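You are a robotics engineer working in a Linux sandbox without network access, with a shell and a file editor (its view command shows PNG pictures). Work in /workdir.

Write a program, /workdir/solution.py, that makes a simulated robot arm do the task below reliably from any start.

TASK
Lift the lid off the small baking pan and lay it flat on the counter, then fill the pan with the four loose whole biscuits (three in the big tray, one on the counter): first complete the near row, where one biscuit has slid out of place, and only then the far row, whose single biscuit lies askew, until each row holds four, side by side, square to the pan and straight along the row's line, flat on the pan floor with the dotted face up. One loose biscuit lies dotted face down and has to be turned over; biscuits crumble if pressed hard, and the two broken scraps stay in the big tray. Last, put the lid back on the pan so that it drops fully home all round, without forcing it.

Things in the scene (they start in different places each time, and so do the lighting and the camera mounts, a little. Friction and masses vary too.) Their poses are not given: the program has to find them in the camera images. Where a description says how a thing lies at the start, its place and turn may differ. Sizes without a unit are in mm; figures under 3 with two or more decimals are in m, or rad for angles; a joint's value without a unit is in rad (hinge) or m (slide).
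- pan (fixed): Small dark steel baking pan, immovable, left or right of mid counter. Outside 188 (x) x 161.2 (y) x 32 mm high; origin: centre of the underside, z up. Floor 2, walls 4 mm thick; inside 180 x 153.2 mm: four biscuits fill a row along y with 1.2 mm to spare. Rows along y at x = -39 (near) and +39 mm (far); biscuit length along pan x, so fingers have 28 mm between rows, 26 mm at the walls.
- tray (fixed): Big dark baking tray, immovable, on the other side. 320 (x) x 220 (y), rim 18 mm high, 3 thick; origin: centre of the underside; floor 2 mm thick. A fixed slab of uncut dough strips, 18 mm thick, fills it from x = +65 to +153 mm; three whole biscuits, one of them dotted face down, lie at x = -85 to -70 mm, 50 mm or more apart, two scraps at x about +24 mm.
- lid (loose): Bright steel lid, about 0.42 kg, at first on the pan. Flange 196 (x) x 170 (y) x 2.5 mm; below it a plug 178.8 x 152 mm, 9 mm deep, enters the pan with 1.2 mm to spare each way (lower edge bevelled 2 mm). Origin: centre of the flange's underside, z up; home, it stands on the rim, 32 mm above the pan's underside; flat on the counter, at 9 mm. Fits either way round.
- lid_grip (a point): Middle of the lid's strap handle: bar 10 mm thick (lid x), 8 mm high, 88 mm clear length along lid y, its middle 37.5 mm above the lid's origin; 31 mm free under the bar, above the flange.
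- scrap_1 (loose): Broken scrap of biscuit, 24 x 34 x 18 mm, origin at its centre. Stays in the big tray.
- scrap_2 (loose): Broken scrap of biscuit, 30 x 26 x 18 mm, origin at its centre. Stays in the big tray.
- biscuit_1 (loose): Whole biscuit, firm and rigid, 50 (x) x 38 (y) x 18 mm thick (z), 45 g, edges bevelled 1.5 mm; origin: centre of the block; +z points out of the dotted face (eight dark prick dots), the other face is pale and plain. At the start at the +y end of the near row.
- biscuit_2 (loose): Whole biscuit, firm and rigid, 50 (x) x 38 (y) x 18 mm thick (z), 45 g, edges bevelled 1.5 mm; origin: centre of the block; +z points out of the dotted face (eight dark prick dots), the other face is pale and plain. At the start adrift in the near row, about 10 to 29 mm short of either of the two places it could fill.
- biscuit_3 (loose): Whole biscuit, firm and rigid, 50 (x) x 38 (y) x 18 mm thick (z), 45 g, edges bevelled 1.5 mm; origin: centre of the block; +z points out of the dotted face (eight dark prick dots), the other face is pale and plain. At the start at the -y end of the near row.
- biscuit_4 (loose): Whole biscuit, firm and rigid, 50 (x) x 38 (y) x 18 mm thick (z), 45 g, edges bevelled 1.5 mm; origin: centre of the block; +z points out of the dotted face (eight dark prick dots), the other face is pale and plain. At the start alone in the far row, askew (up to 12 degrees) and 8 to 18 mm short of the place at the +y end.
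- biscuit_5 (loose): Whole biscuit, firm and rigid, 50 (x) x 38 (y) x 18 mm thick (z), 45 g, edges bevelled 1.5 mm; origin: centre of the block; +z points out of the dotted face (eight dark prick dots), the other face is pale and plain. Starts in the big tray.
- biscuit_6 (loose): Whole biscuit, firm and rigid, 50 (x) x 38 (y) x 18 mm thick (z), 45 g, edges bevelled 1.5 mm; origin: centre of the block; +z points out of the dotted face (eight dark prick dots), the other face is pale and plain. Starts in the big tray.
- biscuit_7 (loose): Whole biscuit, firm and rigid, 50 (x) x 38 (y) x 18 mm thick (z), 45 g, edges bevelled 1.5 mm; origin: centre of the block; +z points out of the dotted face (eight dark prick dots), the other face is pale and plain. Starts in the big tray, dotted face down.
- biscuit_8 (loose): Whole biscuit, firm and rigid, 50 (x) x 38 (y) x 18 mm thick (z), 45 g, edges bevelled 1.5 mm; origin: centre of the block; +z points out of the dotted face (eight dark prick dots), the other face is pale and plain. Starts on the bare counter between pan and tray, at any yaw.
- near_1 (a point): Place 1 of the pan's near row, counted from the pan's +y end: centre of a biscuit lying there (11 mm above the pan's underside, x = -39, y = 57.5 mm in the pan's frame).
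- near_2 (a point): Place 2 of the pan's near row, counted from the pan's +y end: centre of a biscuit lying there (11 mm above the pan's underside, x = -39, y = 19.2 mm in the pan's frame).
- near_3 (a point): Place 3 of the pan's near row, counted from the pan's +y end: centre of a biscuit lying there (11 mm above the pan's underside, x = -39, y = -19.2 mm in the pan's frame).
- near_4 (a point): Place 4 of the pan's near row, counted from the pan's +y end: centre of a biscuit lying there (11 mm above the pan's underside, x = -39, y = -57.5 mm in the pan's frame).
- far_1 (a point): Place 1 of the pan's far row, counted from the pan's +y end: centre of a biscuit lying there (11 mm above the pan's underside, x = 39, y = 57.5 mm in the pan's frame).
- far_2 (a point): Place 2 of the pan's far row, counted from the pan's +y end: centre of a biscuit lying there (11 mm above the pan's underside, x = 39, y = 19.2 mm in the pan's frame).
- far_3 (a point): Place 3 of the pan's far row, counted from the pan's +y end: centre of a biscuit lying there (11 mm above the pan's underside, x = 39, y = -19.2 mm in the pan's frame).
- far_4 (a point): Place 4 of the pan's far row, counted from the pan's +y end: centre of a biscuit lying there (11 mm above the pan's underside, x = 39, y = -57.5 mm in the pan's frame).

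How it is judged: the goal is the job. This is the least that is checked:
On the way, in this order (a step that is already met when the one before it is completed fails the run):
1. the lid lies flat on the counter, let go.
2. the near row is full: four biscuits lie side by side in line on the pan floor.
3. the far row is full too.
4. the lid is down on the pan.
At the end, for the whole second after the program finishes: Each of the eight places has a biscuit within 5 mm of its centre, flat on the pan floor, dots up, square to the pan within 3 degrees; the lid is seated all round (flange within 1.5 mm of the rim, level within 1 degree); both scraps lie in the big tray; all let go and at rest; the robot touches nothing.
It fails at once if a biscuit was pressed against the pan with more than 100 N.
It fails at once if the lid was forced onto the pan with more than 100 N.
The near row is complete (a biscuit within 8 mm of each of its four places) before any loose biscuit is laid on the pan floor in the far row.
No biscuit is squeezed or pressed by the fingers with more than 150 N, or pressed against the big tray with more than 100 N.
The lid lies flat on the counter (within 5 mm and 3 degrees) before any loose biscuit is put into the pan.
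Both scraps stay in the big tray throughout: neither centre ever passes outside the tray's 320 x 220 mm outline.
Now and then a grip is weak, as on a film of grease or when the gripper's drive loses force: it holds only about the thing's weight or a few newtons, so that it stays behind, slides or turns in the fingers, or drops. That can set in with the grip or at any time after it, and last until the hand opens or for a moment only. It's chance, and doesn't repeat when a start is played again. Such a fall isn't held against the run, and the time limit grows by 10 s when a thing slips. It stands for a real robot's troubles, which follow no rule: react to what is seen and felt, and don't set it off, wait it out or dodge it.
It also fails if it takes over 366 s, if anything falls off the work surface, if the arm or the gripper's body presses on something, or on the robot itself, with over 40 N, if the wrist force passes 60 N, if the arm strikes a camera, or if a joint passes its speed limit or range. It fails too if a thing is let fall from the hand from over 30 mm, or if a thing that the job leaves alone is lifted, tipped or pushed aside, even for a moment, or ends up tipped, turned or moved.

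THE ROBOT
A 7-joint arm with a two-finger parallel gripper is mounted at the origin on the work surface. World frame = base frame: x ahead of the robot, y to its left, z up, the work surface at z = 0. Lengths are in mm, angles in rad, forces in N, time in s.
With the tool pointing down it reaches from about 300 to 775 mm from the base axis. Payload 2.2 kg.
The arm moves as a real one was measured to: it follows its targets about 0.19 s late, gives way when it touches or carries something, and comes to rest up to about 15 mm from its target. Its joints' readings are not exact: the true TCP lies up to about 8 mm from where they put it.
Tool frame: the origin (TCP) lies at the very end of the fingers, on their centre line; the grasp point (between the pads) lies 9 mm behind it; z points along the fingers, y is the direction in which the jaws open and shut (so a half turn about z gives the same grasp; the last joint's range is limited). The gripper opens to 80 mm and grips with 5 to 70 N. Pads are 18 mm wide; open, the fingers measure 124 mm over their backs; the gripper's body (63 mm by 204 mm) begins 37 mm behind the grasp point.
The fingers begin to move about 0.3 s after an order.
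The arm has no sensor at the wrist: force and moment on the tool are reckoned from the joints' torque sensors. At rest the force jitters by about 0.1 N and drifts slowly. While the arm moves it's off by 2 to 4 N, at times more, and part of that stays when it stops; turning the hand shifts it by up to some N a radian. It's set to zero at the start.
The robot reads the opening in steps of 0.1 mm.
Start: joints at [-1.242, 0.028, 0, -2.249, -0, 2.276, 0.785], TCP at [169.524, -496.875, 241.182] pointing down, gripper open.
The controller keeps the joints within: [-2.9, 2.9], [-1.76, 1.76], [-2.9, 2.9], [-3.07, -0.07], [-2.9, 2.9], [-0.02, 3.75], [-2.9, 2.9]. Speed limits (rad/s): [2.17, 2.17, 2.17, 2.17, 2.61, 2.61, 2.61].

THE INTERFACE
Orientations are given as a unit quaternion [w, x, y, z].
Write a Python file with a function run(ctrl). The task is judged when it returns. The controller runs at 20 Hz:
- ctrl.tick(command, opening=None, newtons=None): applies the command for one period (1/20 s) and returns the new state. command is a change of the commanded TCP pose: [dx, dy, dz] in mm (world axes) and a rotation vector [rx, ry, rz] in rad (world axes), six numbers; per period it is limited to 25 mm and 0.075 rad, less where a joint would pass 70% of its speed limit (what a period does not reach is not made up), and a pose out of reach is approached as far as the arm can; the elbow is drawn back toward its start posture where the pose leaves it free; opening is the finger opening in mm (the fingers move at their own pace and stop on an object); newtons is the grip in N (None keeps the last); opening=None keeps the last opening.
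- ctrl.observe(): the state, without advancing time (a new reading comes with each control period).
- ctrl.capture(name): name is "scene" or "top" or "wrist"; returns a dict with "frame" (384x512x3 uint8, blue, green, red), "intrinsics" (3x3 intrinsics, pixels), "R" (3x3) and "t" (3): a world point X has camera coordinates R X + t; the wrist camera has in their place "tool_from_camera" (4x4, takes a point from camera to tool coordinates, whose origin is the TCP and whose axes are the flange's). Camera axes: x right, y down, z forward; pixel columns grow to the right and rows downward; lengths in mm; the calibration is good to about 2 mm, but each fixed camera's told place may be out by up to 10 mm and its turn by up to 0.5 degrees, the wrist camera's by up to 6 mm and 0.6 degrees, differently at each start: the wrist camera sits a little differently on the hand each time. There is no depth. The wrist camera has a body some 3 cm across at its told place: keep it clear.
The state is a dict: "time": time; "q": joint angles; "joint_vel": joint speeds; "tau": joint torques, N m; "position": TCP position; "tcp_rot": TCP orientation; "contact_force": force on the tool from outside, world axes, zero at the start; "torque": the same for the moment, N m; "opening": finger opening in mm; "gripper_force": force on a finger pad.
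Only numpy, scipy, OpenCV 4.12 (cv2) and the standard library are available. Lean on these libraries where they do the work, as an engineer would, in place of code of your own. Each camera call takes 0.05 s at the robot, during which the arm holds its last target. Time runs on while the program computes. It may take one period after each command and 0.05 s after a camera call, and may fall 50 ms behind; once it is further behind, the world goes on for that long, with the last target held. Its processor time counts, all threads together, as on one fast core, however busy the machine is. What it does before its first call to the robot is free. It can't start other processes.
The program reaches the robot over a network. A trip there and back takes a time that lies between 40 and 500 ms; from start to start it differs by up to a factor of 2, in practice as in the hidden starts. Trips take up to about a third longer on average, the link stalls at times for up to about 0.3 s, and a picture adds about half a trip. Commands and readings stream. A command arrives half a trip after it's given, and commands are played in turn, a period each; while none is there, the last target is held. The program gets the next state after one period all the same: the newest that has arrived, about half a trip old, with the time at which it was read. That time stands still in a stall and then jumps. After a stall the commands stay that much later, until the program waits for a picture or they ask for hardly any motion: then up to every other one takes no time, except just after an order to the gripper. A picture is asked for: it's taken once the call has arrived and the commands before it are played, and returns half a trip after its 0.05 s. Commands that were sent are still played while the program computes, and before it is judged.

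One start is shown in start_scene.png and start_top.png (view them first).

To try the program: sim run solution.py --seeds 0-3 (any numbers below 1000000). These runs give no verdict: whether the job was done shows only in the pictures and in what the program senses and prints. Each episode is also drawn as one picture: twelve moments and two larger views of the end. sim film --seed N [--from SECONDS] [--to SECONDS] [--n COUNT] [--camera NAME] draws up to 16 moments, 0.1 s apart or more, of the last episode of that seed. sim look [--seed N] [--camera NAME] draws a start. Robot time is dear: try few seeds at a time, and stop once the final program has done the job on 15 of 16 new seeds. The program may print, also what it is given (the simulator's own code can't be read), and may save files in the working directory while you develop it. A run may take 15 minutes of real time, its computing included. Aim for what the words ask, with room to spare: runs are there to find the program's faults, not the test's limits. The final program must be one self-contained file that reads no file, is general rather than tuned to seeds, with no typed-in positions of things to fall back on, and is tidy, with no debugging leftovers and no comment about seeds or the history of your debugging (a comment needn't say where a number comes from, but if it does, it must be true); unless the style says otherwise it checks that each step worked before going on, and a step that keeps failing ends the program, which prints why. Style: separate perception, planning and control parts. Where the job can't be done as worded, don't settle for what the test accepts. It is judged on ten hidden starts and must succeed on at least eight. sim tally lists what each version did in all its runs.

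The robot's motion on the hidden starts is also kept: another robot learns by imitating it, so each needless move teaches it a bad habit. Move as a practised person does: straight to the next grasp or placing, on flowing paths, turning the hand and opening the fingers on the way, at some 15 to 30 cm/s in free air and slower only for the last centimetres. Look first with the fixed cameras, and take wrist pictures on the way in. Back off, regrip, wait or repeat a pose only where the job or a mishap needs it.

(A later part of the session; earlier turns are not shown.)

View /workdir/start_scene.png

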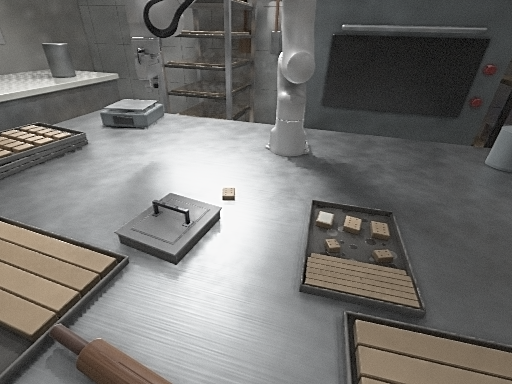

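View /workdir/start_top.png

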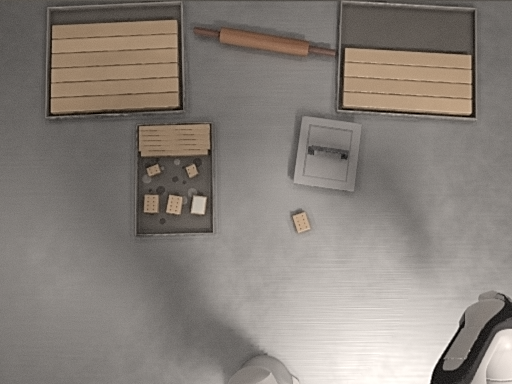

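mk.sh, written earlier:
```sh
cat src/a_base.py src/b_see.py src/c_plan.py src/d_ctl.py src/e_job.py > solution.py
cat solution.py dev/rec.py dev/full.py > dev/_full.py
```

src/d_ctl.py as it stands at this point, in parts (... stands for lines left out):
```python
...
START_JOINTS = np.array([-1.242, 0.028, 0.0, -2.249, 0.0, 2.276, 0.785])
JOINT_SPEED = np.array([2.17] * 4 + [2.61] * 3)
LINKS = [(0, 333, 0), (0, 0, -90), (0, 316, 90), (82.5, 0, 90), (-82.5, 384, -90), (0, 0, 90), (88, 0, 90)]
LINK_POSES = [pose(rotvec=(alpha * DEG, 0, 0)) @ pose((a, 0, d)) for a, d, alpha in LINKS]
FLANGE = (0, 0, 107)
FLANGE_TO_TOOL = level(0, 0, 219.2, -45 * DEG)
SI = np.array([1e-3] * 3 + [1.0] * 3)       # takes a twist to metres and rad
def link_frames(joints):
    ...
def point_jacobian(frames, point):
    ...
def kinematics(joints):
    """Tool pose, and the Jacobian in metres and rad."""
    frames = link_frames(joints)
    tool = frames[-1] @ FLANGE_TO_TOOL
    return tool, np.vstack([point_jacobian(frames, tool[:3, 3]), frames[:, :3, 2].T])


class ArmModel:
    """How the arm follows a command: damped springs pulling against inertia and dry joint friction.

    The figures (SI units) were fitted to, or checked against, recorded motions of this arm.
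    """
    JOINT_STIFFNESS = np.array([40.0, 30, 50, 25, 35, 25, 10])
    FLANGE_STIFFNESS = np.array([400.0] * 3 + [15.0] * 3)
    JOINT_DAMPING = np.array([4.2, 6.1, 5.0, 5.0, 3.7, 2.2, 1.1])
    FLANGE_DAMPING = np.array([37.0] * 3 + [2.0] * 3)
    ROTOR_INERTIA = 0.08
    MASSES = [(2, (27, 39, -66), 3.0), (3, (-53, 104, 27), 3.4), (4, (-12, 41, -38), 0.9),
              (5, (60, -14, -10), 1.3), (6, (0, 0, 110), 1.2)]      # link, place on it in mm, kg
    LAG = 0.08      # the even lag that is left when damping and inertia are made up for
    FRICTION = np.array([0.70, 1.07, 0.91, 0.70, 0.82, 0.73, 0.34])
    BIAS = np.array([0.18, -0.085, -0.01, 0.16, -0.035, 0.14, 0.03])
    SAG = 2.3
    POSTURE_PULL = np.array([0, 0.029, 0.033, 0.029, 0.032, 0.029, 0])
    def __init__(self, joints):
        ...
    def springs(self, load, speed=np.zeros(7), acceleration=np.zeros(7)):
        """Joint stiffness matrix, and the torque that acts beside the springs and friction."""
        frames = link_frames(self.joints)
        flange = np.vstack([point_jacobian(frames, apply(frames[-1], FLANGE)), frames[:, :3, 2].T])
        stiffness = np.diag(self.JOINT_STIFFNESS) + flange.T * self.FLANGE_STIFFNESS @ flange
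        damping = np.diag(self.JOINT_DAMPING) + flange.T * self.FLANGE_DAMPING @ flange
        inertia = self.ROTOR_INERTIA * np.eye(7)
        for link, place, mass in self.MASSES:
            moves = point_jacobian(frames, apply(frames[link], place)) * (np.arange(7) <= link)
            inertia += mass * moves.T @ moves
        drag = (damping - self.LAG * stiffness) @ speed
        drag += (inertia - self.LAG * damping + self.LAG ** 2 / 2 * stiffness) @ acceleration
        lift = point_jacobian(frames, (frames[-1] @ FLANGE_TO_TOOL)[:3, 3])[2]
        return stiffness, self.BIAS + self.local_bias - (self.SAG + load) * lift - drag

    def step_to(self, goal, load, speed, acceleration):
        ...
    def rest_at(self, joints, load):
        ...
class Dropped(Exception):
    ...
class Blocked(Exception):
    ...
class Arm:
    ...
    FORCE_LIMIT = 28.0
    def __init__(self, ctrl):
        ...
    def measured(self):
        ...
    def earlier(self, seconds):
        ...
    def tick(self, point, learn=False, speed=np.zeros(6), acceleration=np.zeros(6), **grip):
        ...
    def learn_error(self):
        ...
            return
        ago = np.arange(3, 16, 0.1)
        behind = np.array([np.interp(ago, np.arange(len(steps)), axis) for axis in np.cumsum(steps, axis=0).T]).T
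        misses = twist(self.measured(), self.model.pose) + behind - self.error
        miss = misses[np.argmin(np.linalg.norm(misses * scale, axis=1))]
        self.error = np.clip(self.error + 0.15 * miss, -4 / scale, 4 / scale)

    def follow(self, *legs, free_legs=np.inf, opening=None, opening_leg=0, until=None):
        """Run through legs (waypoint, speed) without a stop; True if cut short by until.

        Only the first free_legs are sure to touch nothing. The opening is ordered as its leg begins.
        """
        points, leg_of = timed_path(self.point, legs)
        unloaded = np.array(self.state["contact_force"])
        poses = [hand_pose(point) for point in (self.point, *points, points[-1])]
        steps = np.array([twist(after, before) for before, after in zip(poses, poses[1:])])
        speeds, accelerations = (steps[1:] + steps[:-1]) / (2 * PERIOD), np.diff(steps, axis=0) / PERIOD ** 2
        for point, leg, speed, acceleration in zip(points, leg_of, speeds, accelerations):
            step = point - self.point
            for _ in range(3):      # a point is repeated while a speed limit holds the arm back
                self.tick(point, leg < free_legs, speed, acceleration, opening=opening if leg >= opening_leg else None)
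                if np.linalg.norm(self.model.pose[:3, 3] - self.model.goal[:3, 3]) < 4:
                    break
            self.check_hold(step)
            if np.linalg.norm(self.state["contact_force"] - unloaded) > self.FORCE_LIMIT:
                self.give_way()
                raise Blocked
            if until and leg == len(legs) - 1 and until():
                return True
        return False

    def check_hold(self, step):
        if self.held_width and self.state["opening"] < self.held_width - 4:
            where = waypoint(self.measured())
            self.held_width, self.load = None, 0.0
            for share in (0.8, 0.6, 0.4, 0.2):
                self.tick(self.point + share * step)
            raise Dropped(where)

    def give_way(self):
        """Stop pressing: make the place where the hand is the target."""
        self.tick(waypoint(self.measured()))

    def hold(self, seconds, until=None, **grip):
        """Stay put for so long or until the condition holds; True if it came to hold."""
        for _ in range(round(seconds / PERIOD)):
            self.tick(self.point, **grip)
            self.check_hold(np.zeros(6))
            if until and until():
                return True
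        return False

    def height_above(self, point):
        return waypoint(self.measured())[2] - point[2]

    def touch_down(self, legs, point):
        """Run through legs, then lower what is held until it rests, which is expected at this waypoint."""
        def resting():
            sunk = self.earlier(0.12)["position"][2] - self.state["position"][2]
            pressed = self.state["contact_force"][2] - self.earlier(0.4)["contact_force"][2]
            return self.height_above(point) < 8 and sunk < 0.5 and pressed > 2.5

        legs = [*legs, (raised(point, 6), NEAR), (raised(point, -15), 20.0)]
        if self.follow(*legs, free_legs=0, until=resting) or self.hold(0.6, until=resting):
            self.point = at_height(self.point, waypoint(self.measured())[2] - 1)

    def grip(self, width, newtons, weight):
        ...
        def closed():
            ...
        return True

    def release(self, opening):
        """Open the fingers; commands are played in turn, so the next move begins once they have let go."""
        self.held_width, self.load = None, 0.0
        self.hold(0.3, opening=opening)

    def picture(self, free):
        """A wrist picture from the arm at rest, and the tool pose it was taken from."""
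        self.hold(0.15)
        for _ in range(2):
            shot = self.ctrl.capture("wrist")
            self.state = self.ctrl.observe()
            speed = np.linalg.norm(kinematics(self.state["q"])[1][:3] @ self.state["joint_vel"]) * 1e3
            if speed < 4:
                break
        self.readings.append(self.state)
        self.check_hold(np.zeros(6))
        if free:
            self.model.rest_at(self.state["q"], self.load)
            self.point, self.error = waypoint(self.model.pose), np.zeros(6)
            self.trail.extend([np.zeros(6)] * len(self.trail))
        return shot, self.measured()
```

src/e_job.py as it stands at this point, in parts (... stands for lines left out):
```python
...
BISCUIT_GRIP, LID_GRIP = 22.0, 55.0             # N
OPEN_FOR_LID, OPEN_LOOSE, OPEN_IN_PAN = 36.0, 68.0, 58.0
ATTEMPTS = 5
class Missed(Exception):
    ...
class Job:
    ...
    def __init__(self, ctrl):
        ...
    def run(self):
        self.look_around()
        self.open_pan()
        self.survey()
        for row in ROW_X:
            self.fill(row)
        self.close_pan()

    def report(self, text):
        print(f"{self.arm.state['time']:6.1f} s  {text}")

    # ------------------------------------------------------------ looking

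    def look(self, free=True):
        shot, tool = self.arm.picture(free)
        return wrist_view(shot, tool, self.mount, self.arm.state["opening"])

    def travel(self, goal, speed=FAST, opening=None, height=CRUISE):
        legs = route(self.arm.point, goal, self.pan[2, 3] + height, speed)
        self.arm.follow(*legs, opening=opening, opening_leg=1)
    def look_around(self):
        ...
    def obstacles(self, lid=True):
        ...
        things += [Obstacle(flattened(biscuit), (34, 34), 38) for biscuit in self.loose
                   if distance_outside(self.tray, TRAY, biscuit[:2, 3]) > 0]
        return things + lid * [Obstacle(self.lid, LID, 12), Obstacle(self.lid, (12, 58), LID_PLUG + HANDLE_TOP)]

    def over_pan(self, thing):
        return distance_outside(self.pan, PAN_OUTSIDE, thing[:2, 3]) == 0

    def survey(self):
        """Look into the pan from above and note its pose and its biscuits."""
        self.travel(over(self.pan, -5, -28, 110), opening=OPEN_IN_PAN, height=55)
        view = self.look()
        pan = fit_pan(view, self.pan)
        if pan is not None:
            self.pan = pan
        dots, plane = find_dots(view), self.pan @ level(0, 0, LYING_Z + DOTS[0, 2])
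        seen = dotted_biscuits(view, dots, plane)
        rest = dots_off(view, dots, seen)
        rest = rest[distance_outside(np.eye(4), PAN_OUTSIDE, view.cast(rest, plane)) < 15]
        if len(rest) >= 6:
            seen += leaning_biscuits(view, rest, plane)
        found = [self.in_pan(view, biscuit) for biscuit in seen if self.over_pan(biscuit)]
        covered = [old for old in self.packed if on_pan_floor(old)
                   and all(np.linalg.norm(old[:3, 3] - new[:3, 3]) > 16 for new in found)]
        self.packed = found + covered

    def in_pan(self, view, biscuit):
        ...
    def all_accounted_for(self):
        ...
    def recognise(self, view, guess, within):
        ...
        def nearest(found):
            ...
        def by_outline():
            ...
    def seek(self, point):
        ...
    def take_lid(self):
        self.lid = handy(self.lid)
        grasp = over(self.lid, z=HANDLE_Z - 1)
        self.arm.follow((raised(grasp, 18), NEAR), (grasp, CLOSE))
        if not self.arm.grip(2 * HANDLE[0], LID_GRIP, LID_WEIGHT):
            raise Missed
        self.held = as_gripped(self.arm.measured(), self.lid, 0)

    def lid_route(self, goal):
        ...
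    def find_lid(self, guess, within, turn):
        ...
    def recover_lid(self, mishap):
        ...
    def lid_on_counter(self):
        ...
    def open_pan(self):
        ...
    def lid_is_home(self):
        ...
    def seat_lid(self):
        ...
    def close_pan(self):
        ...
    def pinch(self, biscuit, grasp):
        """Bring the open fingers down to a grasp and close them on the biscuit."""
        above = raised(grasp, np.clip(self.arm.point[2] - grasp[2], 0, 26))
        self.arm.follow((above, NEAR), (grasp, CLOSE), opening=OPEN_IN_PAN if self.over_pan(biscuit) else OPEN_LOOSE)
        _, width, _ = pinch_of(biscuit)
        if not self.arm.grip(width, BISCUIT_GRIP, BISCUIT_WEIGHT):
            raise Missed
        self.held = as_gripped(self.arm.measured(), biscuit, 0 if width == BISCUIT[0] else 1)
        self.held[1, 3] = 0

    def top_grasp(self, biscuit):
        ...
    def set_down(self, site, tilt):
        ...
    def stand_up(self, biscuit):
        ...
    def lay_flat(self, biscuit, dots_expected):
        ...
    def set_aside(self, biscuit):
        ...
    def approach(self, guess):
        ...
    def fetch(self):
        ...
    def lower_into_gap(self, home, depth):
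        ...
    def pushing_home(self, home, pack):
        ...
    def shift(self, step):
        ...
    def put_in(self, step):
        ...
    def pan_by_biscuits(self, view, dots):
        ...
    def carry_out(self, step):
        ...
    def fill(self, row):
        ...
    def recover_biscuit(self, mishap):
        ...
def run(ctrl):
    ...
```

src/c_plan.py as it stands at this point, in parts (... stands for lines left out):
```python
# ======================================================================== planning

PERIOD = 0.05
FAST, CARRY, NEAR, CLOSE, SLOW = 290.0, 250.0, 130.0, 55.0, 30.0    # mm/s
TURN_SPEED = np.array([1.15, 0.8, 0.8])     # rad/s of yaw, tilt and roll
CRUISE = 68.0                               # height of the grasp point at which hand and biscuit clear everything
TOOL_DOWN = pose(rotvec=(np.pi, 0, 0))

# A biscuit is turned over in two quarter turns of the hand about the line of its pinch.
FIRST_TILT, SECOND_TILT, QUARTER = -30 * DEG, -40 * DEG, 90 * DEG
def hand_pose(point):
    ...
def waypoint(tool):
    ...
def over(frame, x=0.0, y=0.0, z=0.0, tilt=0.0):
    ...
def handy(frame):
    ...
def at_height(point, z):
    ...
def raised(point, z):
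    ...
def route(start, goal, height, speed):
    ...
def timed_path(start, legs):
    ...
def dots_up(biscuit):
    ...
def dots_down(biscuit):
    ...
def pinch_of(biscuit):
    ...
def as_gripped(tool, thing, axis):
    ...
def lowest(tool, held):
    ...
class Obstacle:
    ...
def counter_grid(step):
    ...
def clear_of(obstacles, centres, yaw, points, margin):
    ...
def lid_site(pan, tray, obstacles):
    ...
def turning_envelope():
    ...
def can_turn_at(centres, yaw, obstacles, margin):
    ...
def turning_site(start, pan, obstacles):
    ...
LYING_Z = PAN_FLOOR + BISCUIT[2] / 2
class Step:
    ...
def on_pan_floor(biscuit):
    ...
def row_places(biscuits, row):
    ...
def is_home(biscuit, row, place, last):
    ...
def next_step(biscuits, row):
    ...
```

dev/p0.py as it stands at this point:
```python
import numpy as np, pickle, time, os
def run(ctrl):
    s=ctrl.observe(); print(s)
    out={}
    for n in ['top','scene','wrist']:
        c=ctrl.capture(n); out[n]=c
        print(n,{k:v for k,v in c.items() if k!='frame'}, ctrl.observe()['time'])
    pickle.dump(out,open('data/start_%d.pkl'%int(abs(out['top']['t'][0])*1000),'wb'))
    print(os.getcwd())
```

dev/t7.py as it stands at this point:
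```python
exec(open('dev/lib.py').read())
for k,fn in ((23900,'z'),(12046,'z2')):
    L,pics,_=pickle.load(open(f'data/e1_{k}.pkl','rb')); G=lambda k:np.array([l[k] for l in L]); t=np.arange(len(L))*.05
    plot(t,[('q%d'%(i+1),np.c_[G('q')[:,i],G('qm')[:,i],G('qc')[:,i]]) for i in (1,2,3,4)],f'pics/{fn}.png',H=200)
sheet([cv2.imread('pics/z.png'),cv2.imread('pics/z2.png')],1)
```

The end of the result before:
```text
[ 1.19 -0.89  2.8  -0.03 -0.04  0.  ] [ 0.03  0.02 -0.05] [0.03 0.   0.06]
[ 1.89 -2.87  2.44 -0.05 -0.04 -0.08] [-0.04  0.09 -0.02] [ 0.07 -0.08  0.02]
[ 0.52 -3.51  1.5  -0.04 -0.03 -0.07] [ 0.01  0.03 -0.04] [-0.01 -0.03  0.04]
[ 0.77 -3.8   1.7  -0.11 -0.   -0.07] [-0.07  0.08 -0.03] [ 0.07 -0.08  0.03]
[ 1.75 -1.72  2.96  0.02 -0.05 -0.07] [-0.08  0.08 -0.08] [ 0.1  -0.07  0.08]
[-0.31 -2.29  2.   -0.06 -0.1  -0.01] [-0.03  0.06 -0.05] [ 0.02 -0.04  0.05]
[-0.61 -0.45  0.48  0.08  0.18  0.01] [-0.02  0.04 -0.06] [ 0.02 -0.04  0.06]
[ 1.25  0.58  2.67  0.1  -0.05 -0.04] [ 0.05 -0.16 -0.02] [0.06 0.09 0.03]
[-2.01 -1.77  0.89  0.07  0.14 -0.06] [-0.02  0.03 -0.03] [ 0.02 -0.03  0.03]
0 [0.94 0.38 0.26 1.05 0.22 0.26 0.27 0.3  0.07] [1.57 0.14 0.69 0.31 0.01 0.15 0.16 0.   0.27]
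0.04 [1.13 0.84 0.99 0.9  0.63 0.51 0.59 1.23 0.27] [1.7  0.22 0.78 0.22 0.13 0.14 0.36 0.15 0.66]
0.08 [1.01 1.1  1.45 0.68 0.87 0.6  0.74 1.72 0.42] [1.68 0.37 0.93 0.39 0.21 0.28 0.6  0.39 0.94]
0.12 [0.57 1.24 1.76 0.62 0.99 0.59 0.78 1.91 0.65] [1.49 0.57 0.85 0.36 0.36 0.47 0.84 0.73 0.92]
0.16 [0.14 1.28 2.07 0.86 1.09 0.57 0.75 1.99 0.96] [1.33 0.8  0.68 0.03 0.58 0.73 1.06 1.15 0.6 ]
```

```bash
cd /workdir; cat > dev/ed.py <<'E'
def sub(f,*pairs):
    s=open(f).read()
    for a,b in pairs:
        assert s.count(a)==1,(f,a,s.count(a)); s=s.replace(a,b)
    open(f,'w').write(s)
def rep(f,start,end,new):
    s=open(f).read(); assert s.count(start)==1,(start,s.count(start)); a=s.index(start); b=s.index(end,a); open(f,'w').write(s[:a]+new+s[b:])
E
python3 - <<'E'
exec(open('dev/ed.py').read())
f='src/d_ctl.py'
sub(f,("    LAG = 0.08      # the even lag that is left when damping and inertia are made up for\n",""),
('''        drag = (damping - self.LAG * stiffness) @ speed
        drag += (inertia - self.LAG * damping + self.LAG ** 2 / 2 * stiffness) @ acceleration
''','''        drag = damping @ speed + inertia @ acceleration
'''),("3.0), (3,","3.2), (3,"),("3.4), (4, (-12, 41, -38), 0.9)","3.6), (4, (-12, 41, -38), 1.1)"),("1.3), (6, (0, 0, 110), 1.2)","1.5), (6, (0, 0, 110), 1.4)"))
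rep(f,"    def follow(","    def check_hold",'''    def follow(self, *legs, free_legs=np.inf, opening=None, opening_leg=0, closing=None, until=None):
        """Run through legs (waypoint, speed) without a stop; True if cut short by until.

        Only the first free_legs are sure to touch nothing. The opening is ordered as its leg begins;
        the closing (opening, newtons) so that the fingers start as the hand arrives.
        """
        points, leg_of = timed_path(self.point, legs)
        orders = {int(np.argmax(leg_of >= opening_leg)): {"opening": opening}}
        if closing:
            orders[len(points) - 6] = {"opening": closing[0], "newtons": closing[1]}
        poses = [hand_pose(point) for point in (self.point, *points, points[-1])]
        steps = np.array([twist(after, before) for before, after in zip(poses, poses[1:])])
        speeds, accelerations = (steps[1:] + steps[:-1]) / (2 * PERIOD), np.diff(steps, axis=0) / PERIOD ** 2
        unloaded = np.array(self.state["contact_force"])
        for k, (point, leg) in enumerate(zip(points, leg_of)):
            step = point - self.point
            for _ in range(3):      # a point is repeated while a speed limit holds the arm back
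                self.tick(point, leg < free_legs, speeds[k], accelerations[k], **orders.pop(k, {}))
                if np.linalg.norm(self.model.pose[:3, 3] - self.model.goal[:3, 3]) < 4:
                    break
            self.check_hold(step)
            if np.linalg.norm(self.state["contact_force"] - unloaded) > self.FORCE_LIMIT:
                self.give_way()
                raise Blocked
            if until and leg == len(legs) - 1 and until():
                return True
        return False

''')
rep(f,"    def give_way","    def height_above",'''    def give_way(self):
        """Stop pressing: ease the target back to where the hand is."""
        for point in np.linspace(self.point, waypoint(self.measured()), 5)[1:]:
            self.tick(point)

    def hold(self, seconds, until=None):
        """Stay put for so long or until the condition holds; True if it came to hold."""
        for _ in range(round(seconds / PERIOD)):
            if until and until():
                return True
            self.tick(self.point)
            self.check_hold(np.zeros(6))
        return False

''')
rep(f,"        if self.follow(*legs, free_legs=0, until=resting)","    def picture",'''        if not self.follow(*legs, free_legs=0, until=resting):
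            self.hold(0.6, until=resting)

    def grip(self, legs, width, newtons, weight):
        """Run through legs and close on something of this width; False if that is not what the fingers find."""
        def closed():
            now = self.state["opening"]
            return now < width + 4.5 and abs(now - self.earlier(0.04)["opening"]) < 0.25

        self.follow(*legs, closing=(width - 9, newtons))
        if not self.hold(2.0, until=closed) or self.state["opening"] < width - 2.5:
            return False
        self.held_width, self.load = width, weight
        return True

    def release(self, opening):
        """Open the fingers; commands are played in turn, so the next move sets off as they let go."""
        self.held_width, self.load = None, 0.0
        self.tick(self.point, opening=opening)
        start = self.point
        for z in np.linspace(start[2], max(start[2], waypoint(self.measured())[2] - 1), 5)[1:]:
            self.tick(at_height(start, z))

''')
sub(f,("    def picture(self, free):\n        \"\"\"A wrist picture from the arm at rest,","    def picture(self):\n        \"\"\"A wrist picture from the arm at rest in free air,"),
('''        if free:
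            self.model.rest_at(self.state["q"], self.load)
            self.point, self.error = waypoint(self.model.pose), np.zeros(6)
            self.trail.extend([np.zeros(6)] * len(self.trail))
''','''        self.model.rest_at(self.state["q"], self.load)
        self.point, self.error = waypoint(self.model.pose), np.zeros(6)
        self.trail.extend([np.zeros(6)] * len(self.trail))
'''),("if speed < 4:","if speed < 6:"),("self.hold(0.15)","self.hold(0.1)"),
("    def grip(self, legs, width, newtons, weight):","    def grip(self, legs, opening, width, newtons, weight):"),("self.follow(*legs, closing=","self.follow(*legs, opening=opening, closing="))
f='src/e_job.py'
sub(f,("def look(self, free=True):\n        shot, tool = self.arm.picture(free)","def look(self):\n        shot, tool = self.arm.picture()"),
('''        self.arm.follow((raised(grasp, 18), NEAR), (grasp, CLOSE))
        if not self.arm.grip(2 * HANDLE[0], LID_GRIP, LID_WEIGHT):''','''        legs = [(raised(grasp, 20), NEAR), (grasp, CLOSE)]
        if not self.arm.grip(legs, OPEN_FOR_LID, 2 * HANDLE[0], LID_GRIP, LID_WEIGHT):'''),
('''        self.arm.follow((above, NEAR), (grasp, CLOSE), opening=OPEN_IN_PAN if self.over_pan(biscuit) else OPEN_LOOSE)
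''','''        opening = OPEN_IN_PAN if self.over_pan(biscuit) else OPEN_LOOSE
'''),("self.arm.grip(width, BISCUIT_GRIP","self.arm.grip([(above, NEAR), (grasp, CLOSE)], opening, width, BISCUIT_GRIP"),
("    def survey(self):","    def survey(self, height=58):"),("opening=OPEN_IN_PAN, height=55)","opening=OPEN_IN_PAN, height=height)"),
("        self.open_pan()\n        self.survey()","        self.open_pan()\n        self.survey(height=90)"))
sub('src/c_plan.py',("FAST, CARRY, NEAR, CLOSE, SLOW = 290.0, 250.0, 130.0, 55.0, 30.0","FAST, CARRY, NEAR, CLOSE, SLOW = 280.0, 250.0, 150.0, 55.0, 30.0"))
E
sh dev/mk.sh
cat > dev/p3.py <<'E'
import pickle
def run(ctrl):
    out={n:ctrl.capture(n) for n in ['top','wrist']}
    pickle.dump(out,open('data/start_%d.pkl'%int(abs(out['top']['t'][0])*1000),'wb')); print(int(abs(out['top']['t'][0])*1000))
E
sim run dev/p3.py --seeds 100-139 | grep -E "^seed.*ran|^    [0-9]" | paste - - | awk '{print $2,$NF}' | tr -d ':' > dev/keys.txt; wc -l dev/keys.txt
cat > dev/t14.py <<'E'
exec(open('dev/lib.py').read())
ims=[]; LIM=np.array([[-2.9,2.9],[-1.76,1.76],[-2.9,2.9],[-3.07,-.07],[-2.9,2.9],[-.02,3.75],[-2.9,2.9]])
for line in open('dev/keys.txt'):
    sd,k=line.split(); d=pickle.load(open(f'data/start_{k}.pkl','rb')); v=fixed_view(d['top']); zone=level(530,0,0)
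    M,sh=calibrate_mount(d['wrist'],80.47)
    lid,sc=search_lid(v,zone@level(0,0,32),(180,440),np.arange(-30,30.1,4)*DEG); tray=search_tray(v,zone,(160,440)); B=search_loose_biscuits(v,tray,lid); pan=lid@level(0,0,-32)
    j=Job.__new__(Job); j.pan,j.tray,j.loose=pan,tray,B; j.lid=lid_site(pan,tray,j.obstacles(False)); j.loose=[]
    pale=[b for b in B if dots_down(b)]; t=time.process_time(); site=turning_site(pale[0],pan,j.obstacles()); t=time.process_time()-t
    m=ArmModel(START_JOINTS); Q=[]; p=waypoint(m.pose); fr=pinch_of(pale[0])[0]; z=np.zeros(6)
    for g in [over(lid,z=37),over(j.lid,z=46),over(pan,z=15),over(pinch_of(B[0])[0],z=4),over(pan,z=110),over(fr,z=6,tilt=FIRST_TILT),over(site,z=25,tilt=60*DEG),over(site,z=25,tilt=-40*DEG),over(site,z=15,tilt=50*DEG),over(pan,z=15)]:
        for x in timed_path(p,route(p,g,70,FAST))[0]: m.step_to(hand_pose(x),0,z,z); Q.append(m.commanded)
        p=g
    Q=np.array(Q); mg=np.minimum(Q-LIM[:,0],LIM[:,1]-Q).min(0)
    print(sd,'mount',twist(M,d['wrist']['tool_from_camera'])[:3].round(1),round(sh,2),'lid',round(sc,2),lid[:2,3],'tray',tray[:2,3],len(B),len(pale),'lidsite',j.lid[:2,3],'site',site[:2,3],round(yaw_of(site)/DEG),'margin',mg.min().round(2),mg.argmin()+1,round(t,2))
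    im=d['top']['frame'].copy(); draw(im,v,apply(lid,rectangle(LID,2.5))); draw(im,v,apply(tray,rectangle(TRAY,18))); draw(im,v,apply(j.lid,rectangle(LID,9)),(0,255,255)); draw(im,v,apply(site,rectangle((102,60))),(255,0,255))
    for b in B: draw(im,v,apply(b,rectangle((25,19),9*b[2,2])),(0,255,0) if b[2,2]>0 else (255,0,0))
    ims.append(im[100:330,50:450])
sheet(ims,5)
E
OMP_NUM_THREADS=1 python3 dev/t14.py
```

View /workdir/pics/z.png

```text
40 dev/keys.txt
Traceback (most recent call last):
  File "/workdir/dev/t14.py", line 7, in <module>
    j=Job.__new__(Job); j.pan,j.tray,j.loose=pan,tray,B; j.lid=lid_site(pan,tray,j.obstacles(False)); j.loose=[]
                                                                                 ~~~~~~~~~~~^^^^^^^
  File "<string>", line 1131, in obstacles
AttributeError: 'Job' object has no attribute 'lid'
```

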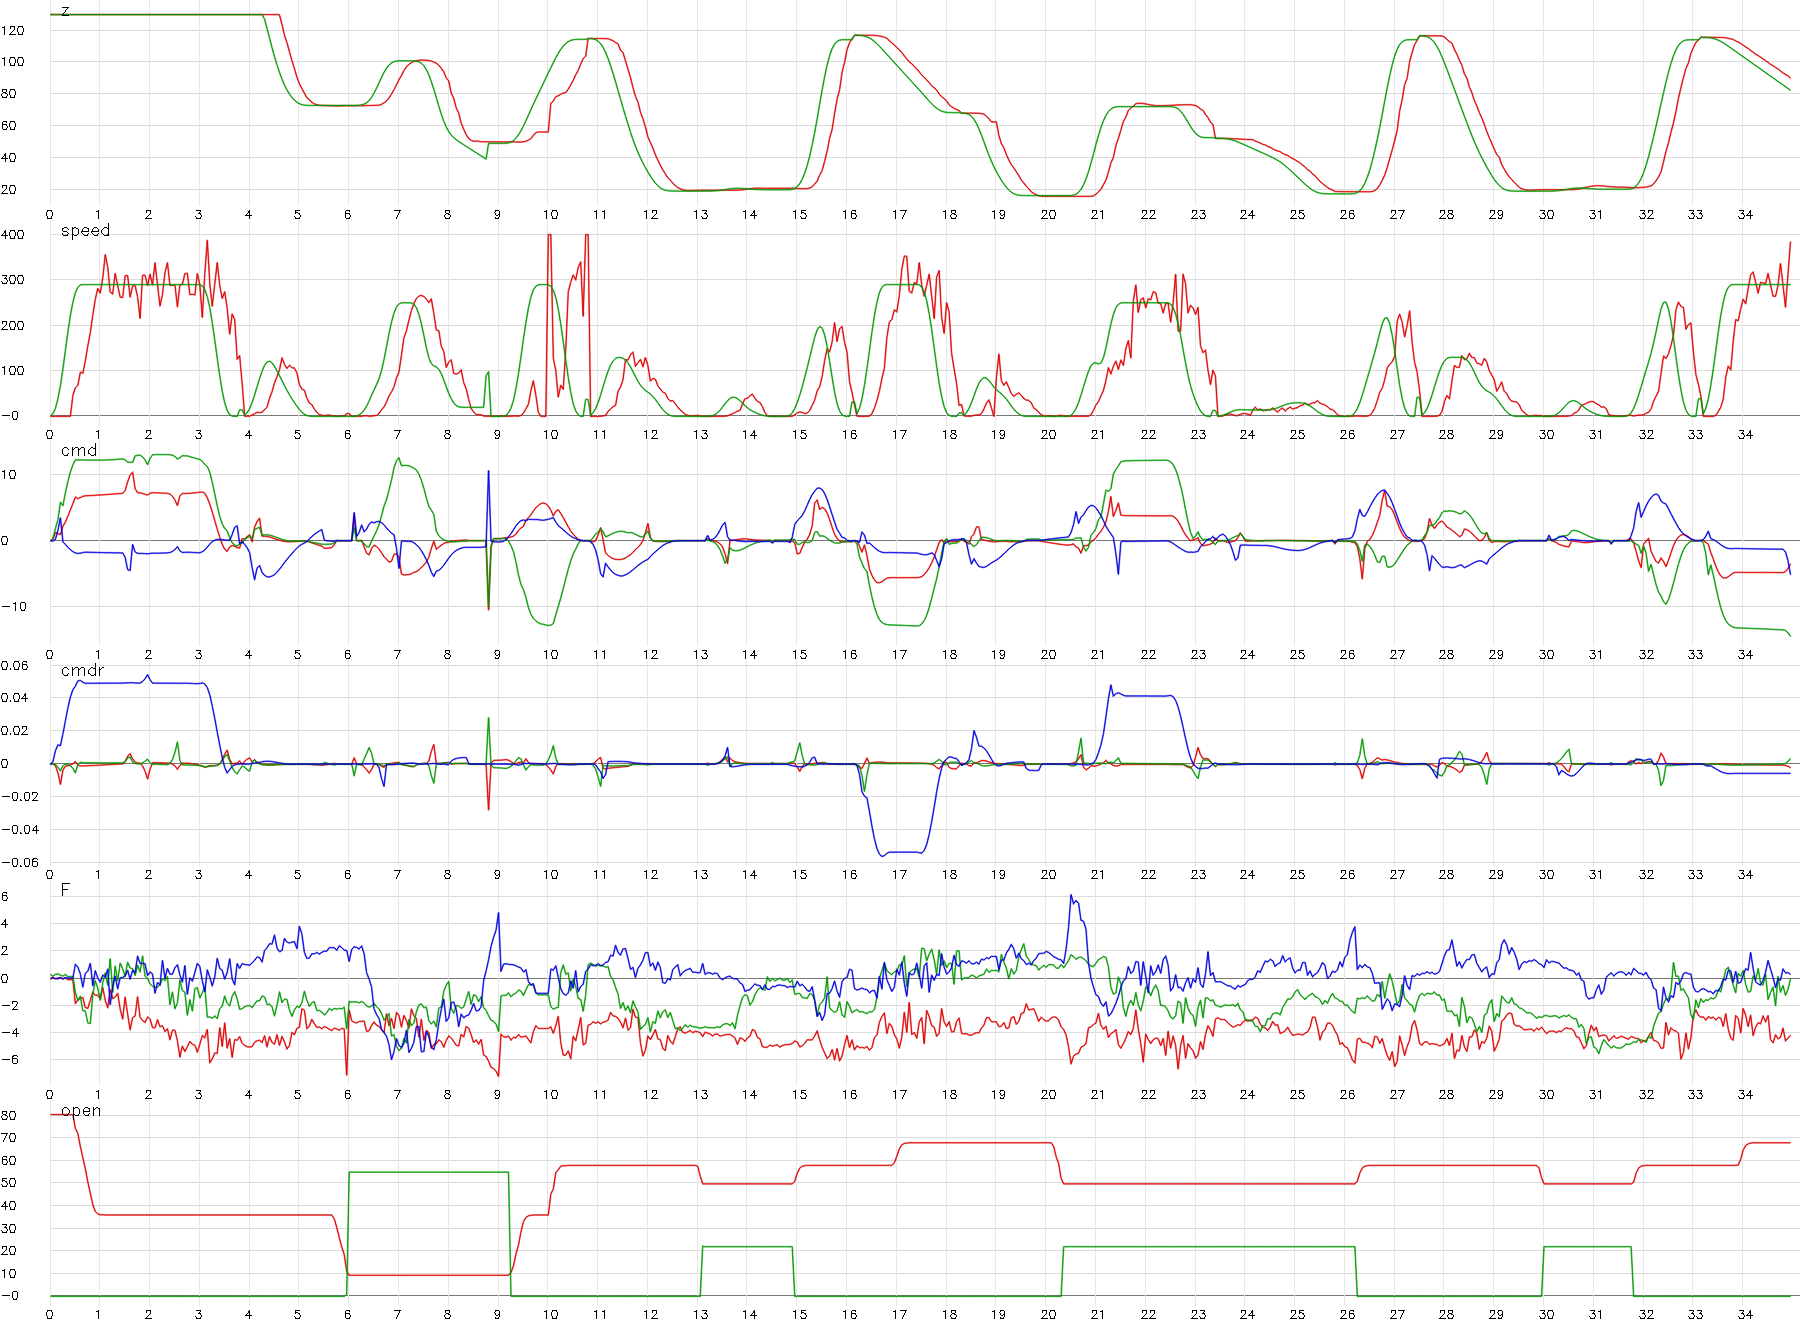

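```bash
cd /workdir; sed -i 's/j.pan,j.tray,j.loose=pan,tray,B;/j.pan,j.tray,j.loose,j.lid=pan,tray,B,lid;/' dev/t14.py; OMP_NUM_THREADS=1 python3 dev/t14.py
```

View /workdir/pics/z.png

```text
100 mount [4.6 0.7 2.4] 0.88 lid 1.32 [ 457.5 -292.5] tray [566. 224.] 4 1 lidsite [ 460. -510.] site [470. -60.] 15 margin 0.55 4 0.01
101 mount [2.5 0.2 2.6] 0.93 lid 1.27 [467.5 270. ] tray [ 466. -308.] 4 1 lidsite [470. 480.] site [450.  20.] 0 margin 0.15 4 0.01
102 mount [-0.9  1.8 -4. ] 0.9 lid 1.28 [ 525.  -162.5] tray [534. 252.] 4 1 lidsite [ 520. -370.] site [ 330. -260.] -30 margin 0.34 4 0.01
103 mount [ 3.5 -0.6  1.9] 0.7 lid 1.2 [442.5 335. ] tray [ 546. -224.] 4 1 lidsite [250. 520.] site [450.  80.] 0 margin 0.09 4 0.01
104 mount [2.8 2.5 2.1] 0.88 lid 1.36 [ 515.  -147.5] tray [562. 248.] 4 1 lidsite [ 460. -350.] site [270. 340.] 30 margin 0.35 4 0.01
105 mount [ 0.1 -5.4  2.6] 0.88 lid 1.3 [ 552.5 -250. ] tray [522. 364.] 4 1 lidsite [ 510. -460.] site [510.  20.] 0 margin 0.71 4 0.01
106 mount [ 0.8 -0.1  3.4] 0.8 lid 1.39 [550. 240.] tray [ 482. -300.] 4 1 lidsite [510. 460.] site [490. -20.] -15 margin 0.21 6 0.01
107 mount [ 0.4 -0.4 -1.9] 0.79 lid 1.34 [ 475. -170.] tray [486. 332.] 4 1 lidsite [ 470. -390.] site [450.  60.] 15 margin 0.49 4 0.01
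108 mount [ 5.2  1.1 -1.8] 0.94 lid 1.29 [ 442.5 -285. ] tray [570. 236.] 4 1 lidsite [ 440. -500.] site [470. -40.] 15 margin 0.55 4 0.01
109 mount [ 0.  -5.2  2.1] 0.87 lid 1.33 [447.5 240. ] tray [ 490. -188.] 4 1 lidsite [450. 450.] site [470.   0.] 0 margin 0.14 4 0.01
110 mount [ 4.1 -0.6  4.8] 0.77 lid 1.34 [612.5 155. ] tray [ 530. -216.] 4 1 lidsite [580. 360.] site [490. -20.] 0 margin 0.41 4 0.01
111 mount [ 2.2 -1.7  1.8] 0.92 lid 1.22 [ 447.5 -320. ] tray [554. 216.] 4 1 lidsite [ 250. -480.] site [470. -40.] 15 margin 0.54 4 0.01
112 mount [-0.4 -2.5  1.8] 0.97 lid 1.2 [ 587.5 -267.5] tray [494. 328.] 4 1 lidsite [ 500. -470.] site [510.   0.] 0 margin 0.53 4 0.01
113 mount [-4.5  1.4  0.6] 0.88 lid 1.21 [ 530.  -152.5] tray [554. 220.] 4 1 lidsite [ 470. -350.] site [310. 360.] 30 margin 0.46 4 0.01
114 mount [ 3.2  0.6 -2. ] 0.97 lid 1.25 [455.  217.5] tray [ 490. -296.] 4 1 lidsite [400. 420.] site [450. -40.] 0 margin 0.16 4 0.01
115 mount [-0.6 -0.6 -5.1] 0.91 lid 1.21 [465.  147.5] tray [ 494. -352.] 4 1 lidsite [460. 360.] site [ 430. -140.] 0 margin 0.22 4 0.01
116 mount [-2.8  1.5  0.5] 0.84 lid 1.31 [ 430.  -242.5] tray [490. 144.] 4 1 lidsite [ 430. -450.] site [350. 340.] 30 margin 0.42 4 0.01
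117 mount [-0.3  1.1 -4.2] 0.99 lid 1.26 [ 460.  -127.5] tray [570. 240.] 4 1 lidsite [ 410. -330.] site [310. 360.] 45 margin 0.43 4 0.01
118 mount [ 0.1  4.  -1.2] 0.9 lid 1.38 [577.5 250. ] tray [ 546. -248.] 4 1 lidsite [520. 450.] site [510. -20.] 15 margin 0.31 4 0.01
119 mount [ 5.4 -2.2  3.8] 0.86 lid 1.31 [ 457.5 -337.5] tray [574. 256.] 4 1 lidsite [ 350. -520.] site [ 470. -100.] -15 margin 0.57 4 0.01
120 mount [-0.1  1.2 -0.7] 0.84 lid 1.28 [ 582.5 -175. ] tray [490. 212.] 4 1 lidsite [ 570. -380.] site [ 370. -260.] -30 margin 0.3 4 0.01
121 mount [-2.6 -2.9  2.9] 0.98 lid 1.27 [ 485. -315.] tray [442. 308.] 4 1 lidsite [ 450. -520.] site [450. -80.] 0 margin 0.37 4 0.01
122 mount [ 3.3 -1.1 -1.8] 0.93 lid 1.32 [ 472.5 -220. ] tray [558. 228.] 4 1 lidsite [ 430. -420.] site [590. -20.] 15 margin 0.6 4 0.01
123 mount [ 1.2 -0.1  3.5] 0.9 lid 1.29 [592.5 222.5] tray [ 550. -164.] 4 1 lidsite [530. 440.] site [450.  40.] 0 margin 0.34 4 0.01
124 mount [ 5.   0.3 -0.3] 0.88 lid 1.3 [475.  302.5] tray [ 562. -268.] 4 1 lidsite [460. 510.] site [470.  60.] 0 margin 0.15 4 0.01
125 mount [ 0.8 -0.7  1.8] 0.97 lid 1.31 [ 597.5 -155. ] tray [566. 240.] 4 1 lidsite [ 580. -370.] site [410.   0.] 0 margin 0.4 4 0.01
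126 mount [2.1 3.3 0.7] 0.94 lid 1.31 [ 520. -265.] tray [530. 172.] 4 1 lidsite [ 480. -490.] site [ 290. -320.] -30 margin 0.33 4 0.01
127 mount [ 2.5  0.2 -1.6] 0.9 lid 1.27 [ 492.5 -260. ] tray [526. 172.] 4 1 lidsite [ 490. -470.] site [330. 340.] 30 margin 0.48 4 0.01
128 mount [-3.1 -4.   0.9] 0.86 lid 1.28 [605. 190.] tray [ 490. -304.] 4 1 lidsite [560. 390.] site [510. -80.] 15 margin 0.34 6 0.01
129 mount [ 3.4  3.6 -0.6] 0.92 lid 1.3 [510.  267.5] tray [ 478. -272.] 4 1 lidsite [490. 480.] site [450.  20.] 0 margin 0.21 4 0.01
130 mount [ 3.5 -2.9 -0.2] 0.91 lid 1.25 [475.  292.5] tray [ 498. -196.] 4 1 lidsite [470. 500.] site [450.  20.] 0 margin 0.15 4 0.01
131 mount [-1.2  2.2 -0.7] 0.99 lid 1.22 [ 527.5 -280. ] tray [526. 208.] 4 1 lidsite [ 480. -490.] site [490. -40.] 0 margin 0.58 4 0.01
132 mount [-0.3 -1.5  2.3] 0.95 lid 1.24 [602.5 200. ] tray [ 534. -188.] 4 1 lidsite [560. 400.] site [510.  20.] 15 margin 0.37 4 0.01
133 mount [-2.9  0.2  2.6] 0.9 lid 1.25 [ 600. -165.] tray [510. 280.] 4 1 lidsite [ 560. -390.] site [450.  20.] 15 margin 0.51 4 0.01
134 mount [-1.9  4.2 -1.7] 0.88 lid 1.27 [457.5 180. ] tray [ 442. -348.] 4 1 lidsite [400. 380.] site [ 430. -140.] 0 margin 0.19 4 0.01
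135 mount [ 1.5  0.8 -4.2] 0.47 lid 1.29 [ 477.5 -185. ] tray [558. 232.] 4 1 lidsite [ 480. -390.] site [370. 400.] 30 margin 0.49 4 0.01
136 mount [-0.1  4.3 -1.6] 0.84 lid 1.34 [ 460.  -227.5] tray [542. 352.] 4 1 lidsite [ 430. -430.] site [470.  40.] -15 margin 0.55 4 0.01
137 mount [-5.1 -3.3 -0.4] 0.88 lid 1.36 [ 455. -310.] tray [566. 136.] 4 1 lidsite [ 400. -510.] site [ 610. -120.] -30 margin 0.61 4 0.01
138 mount [-2.4  5.2  0.6] 0.94 lid 1.17 [ 547.5 -207.5] tray [450. 308.] 4 1 lidsite [ 520. -410.] site [450.  40.] -15 margin 0.41 4 0.01
Traceback (most recent call last):
  File "/workdir/dev/t14.py", line 7, in <module>
    j=Job.__new__(Job); j.pan,j.tray,j.loose,j.lid=pan,tray,B,lid; j.lid=lid_site(pan,tray,j.obstacles(False)); j.loose=[]
                                                                         ~~~~~~~~^^^^^^^^^^^^^^^^^^^^^^^^^^^^^
  File "<string>", line 710, in lid_site
Failure: no free place on the counter for the lid
```

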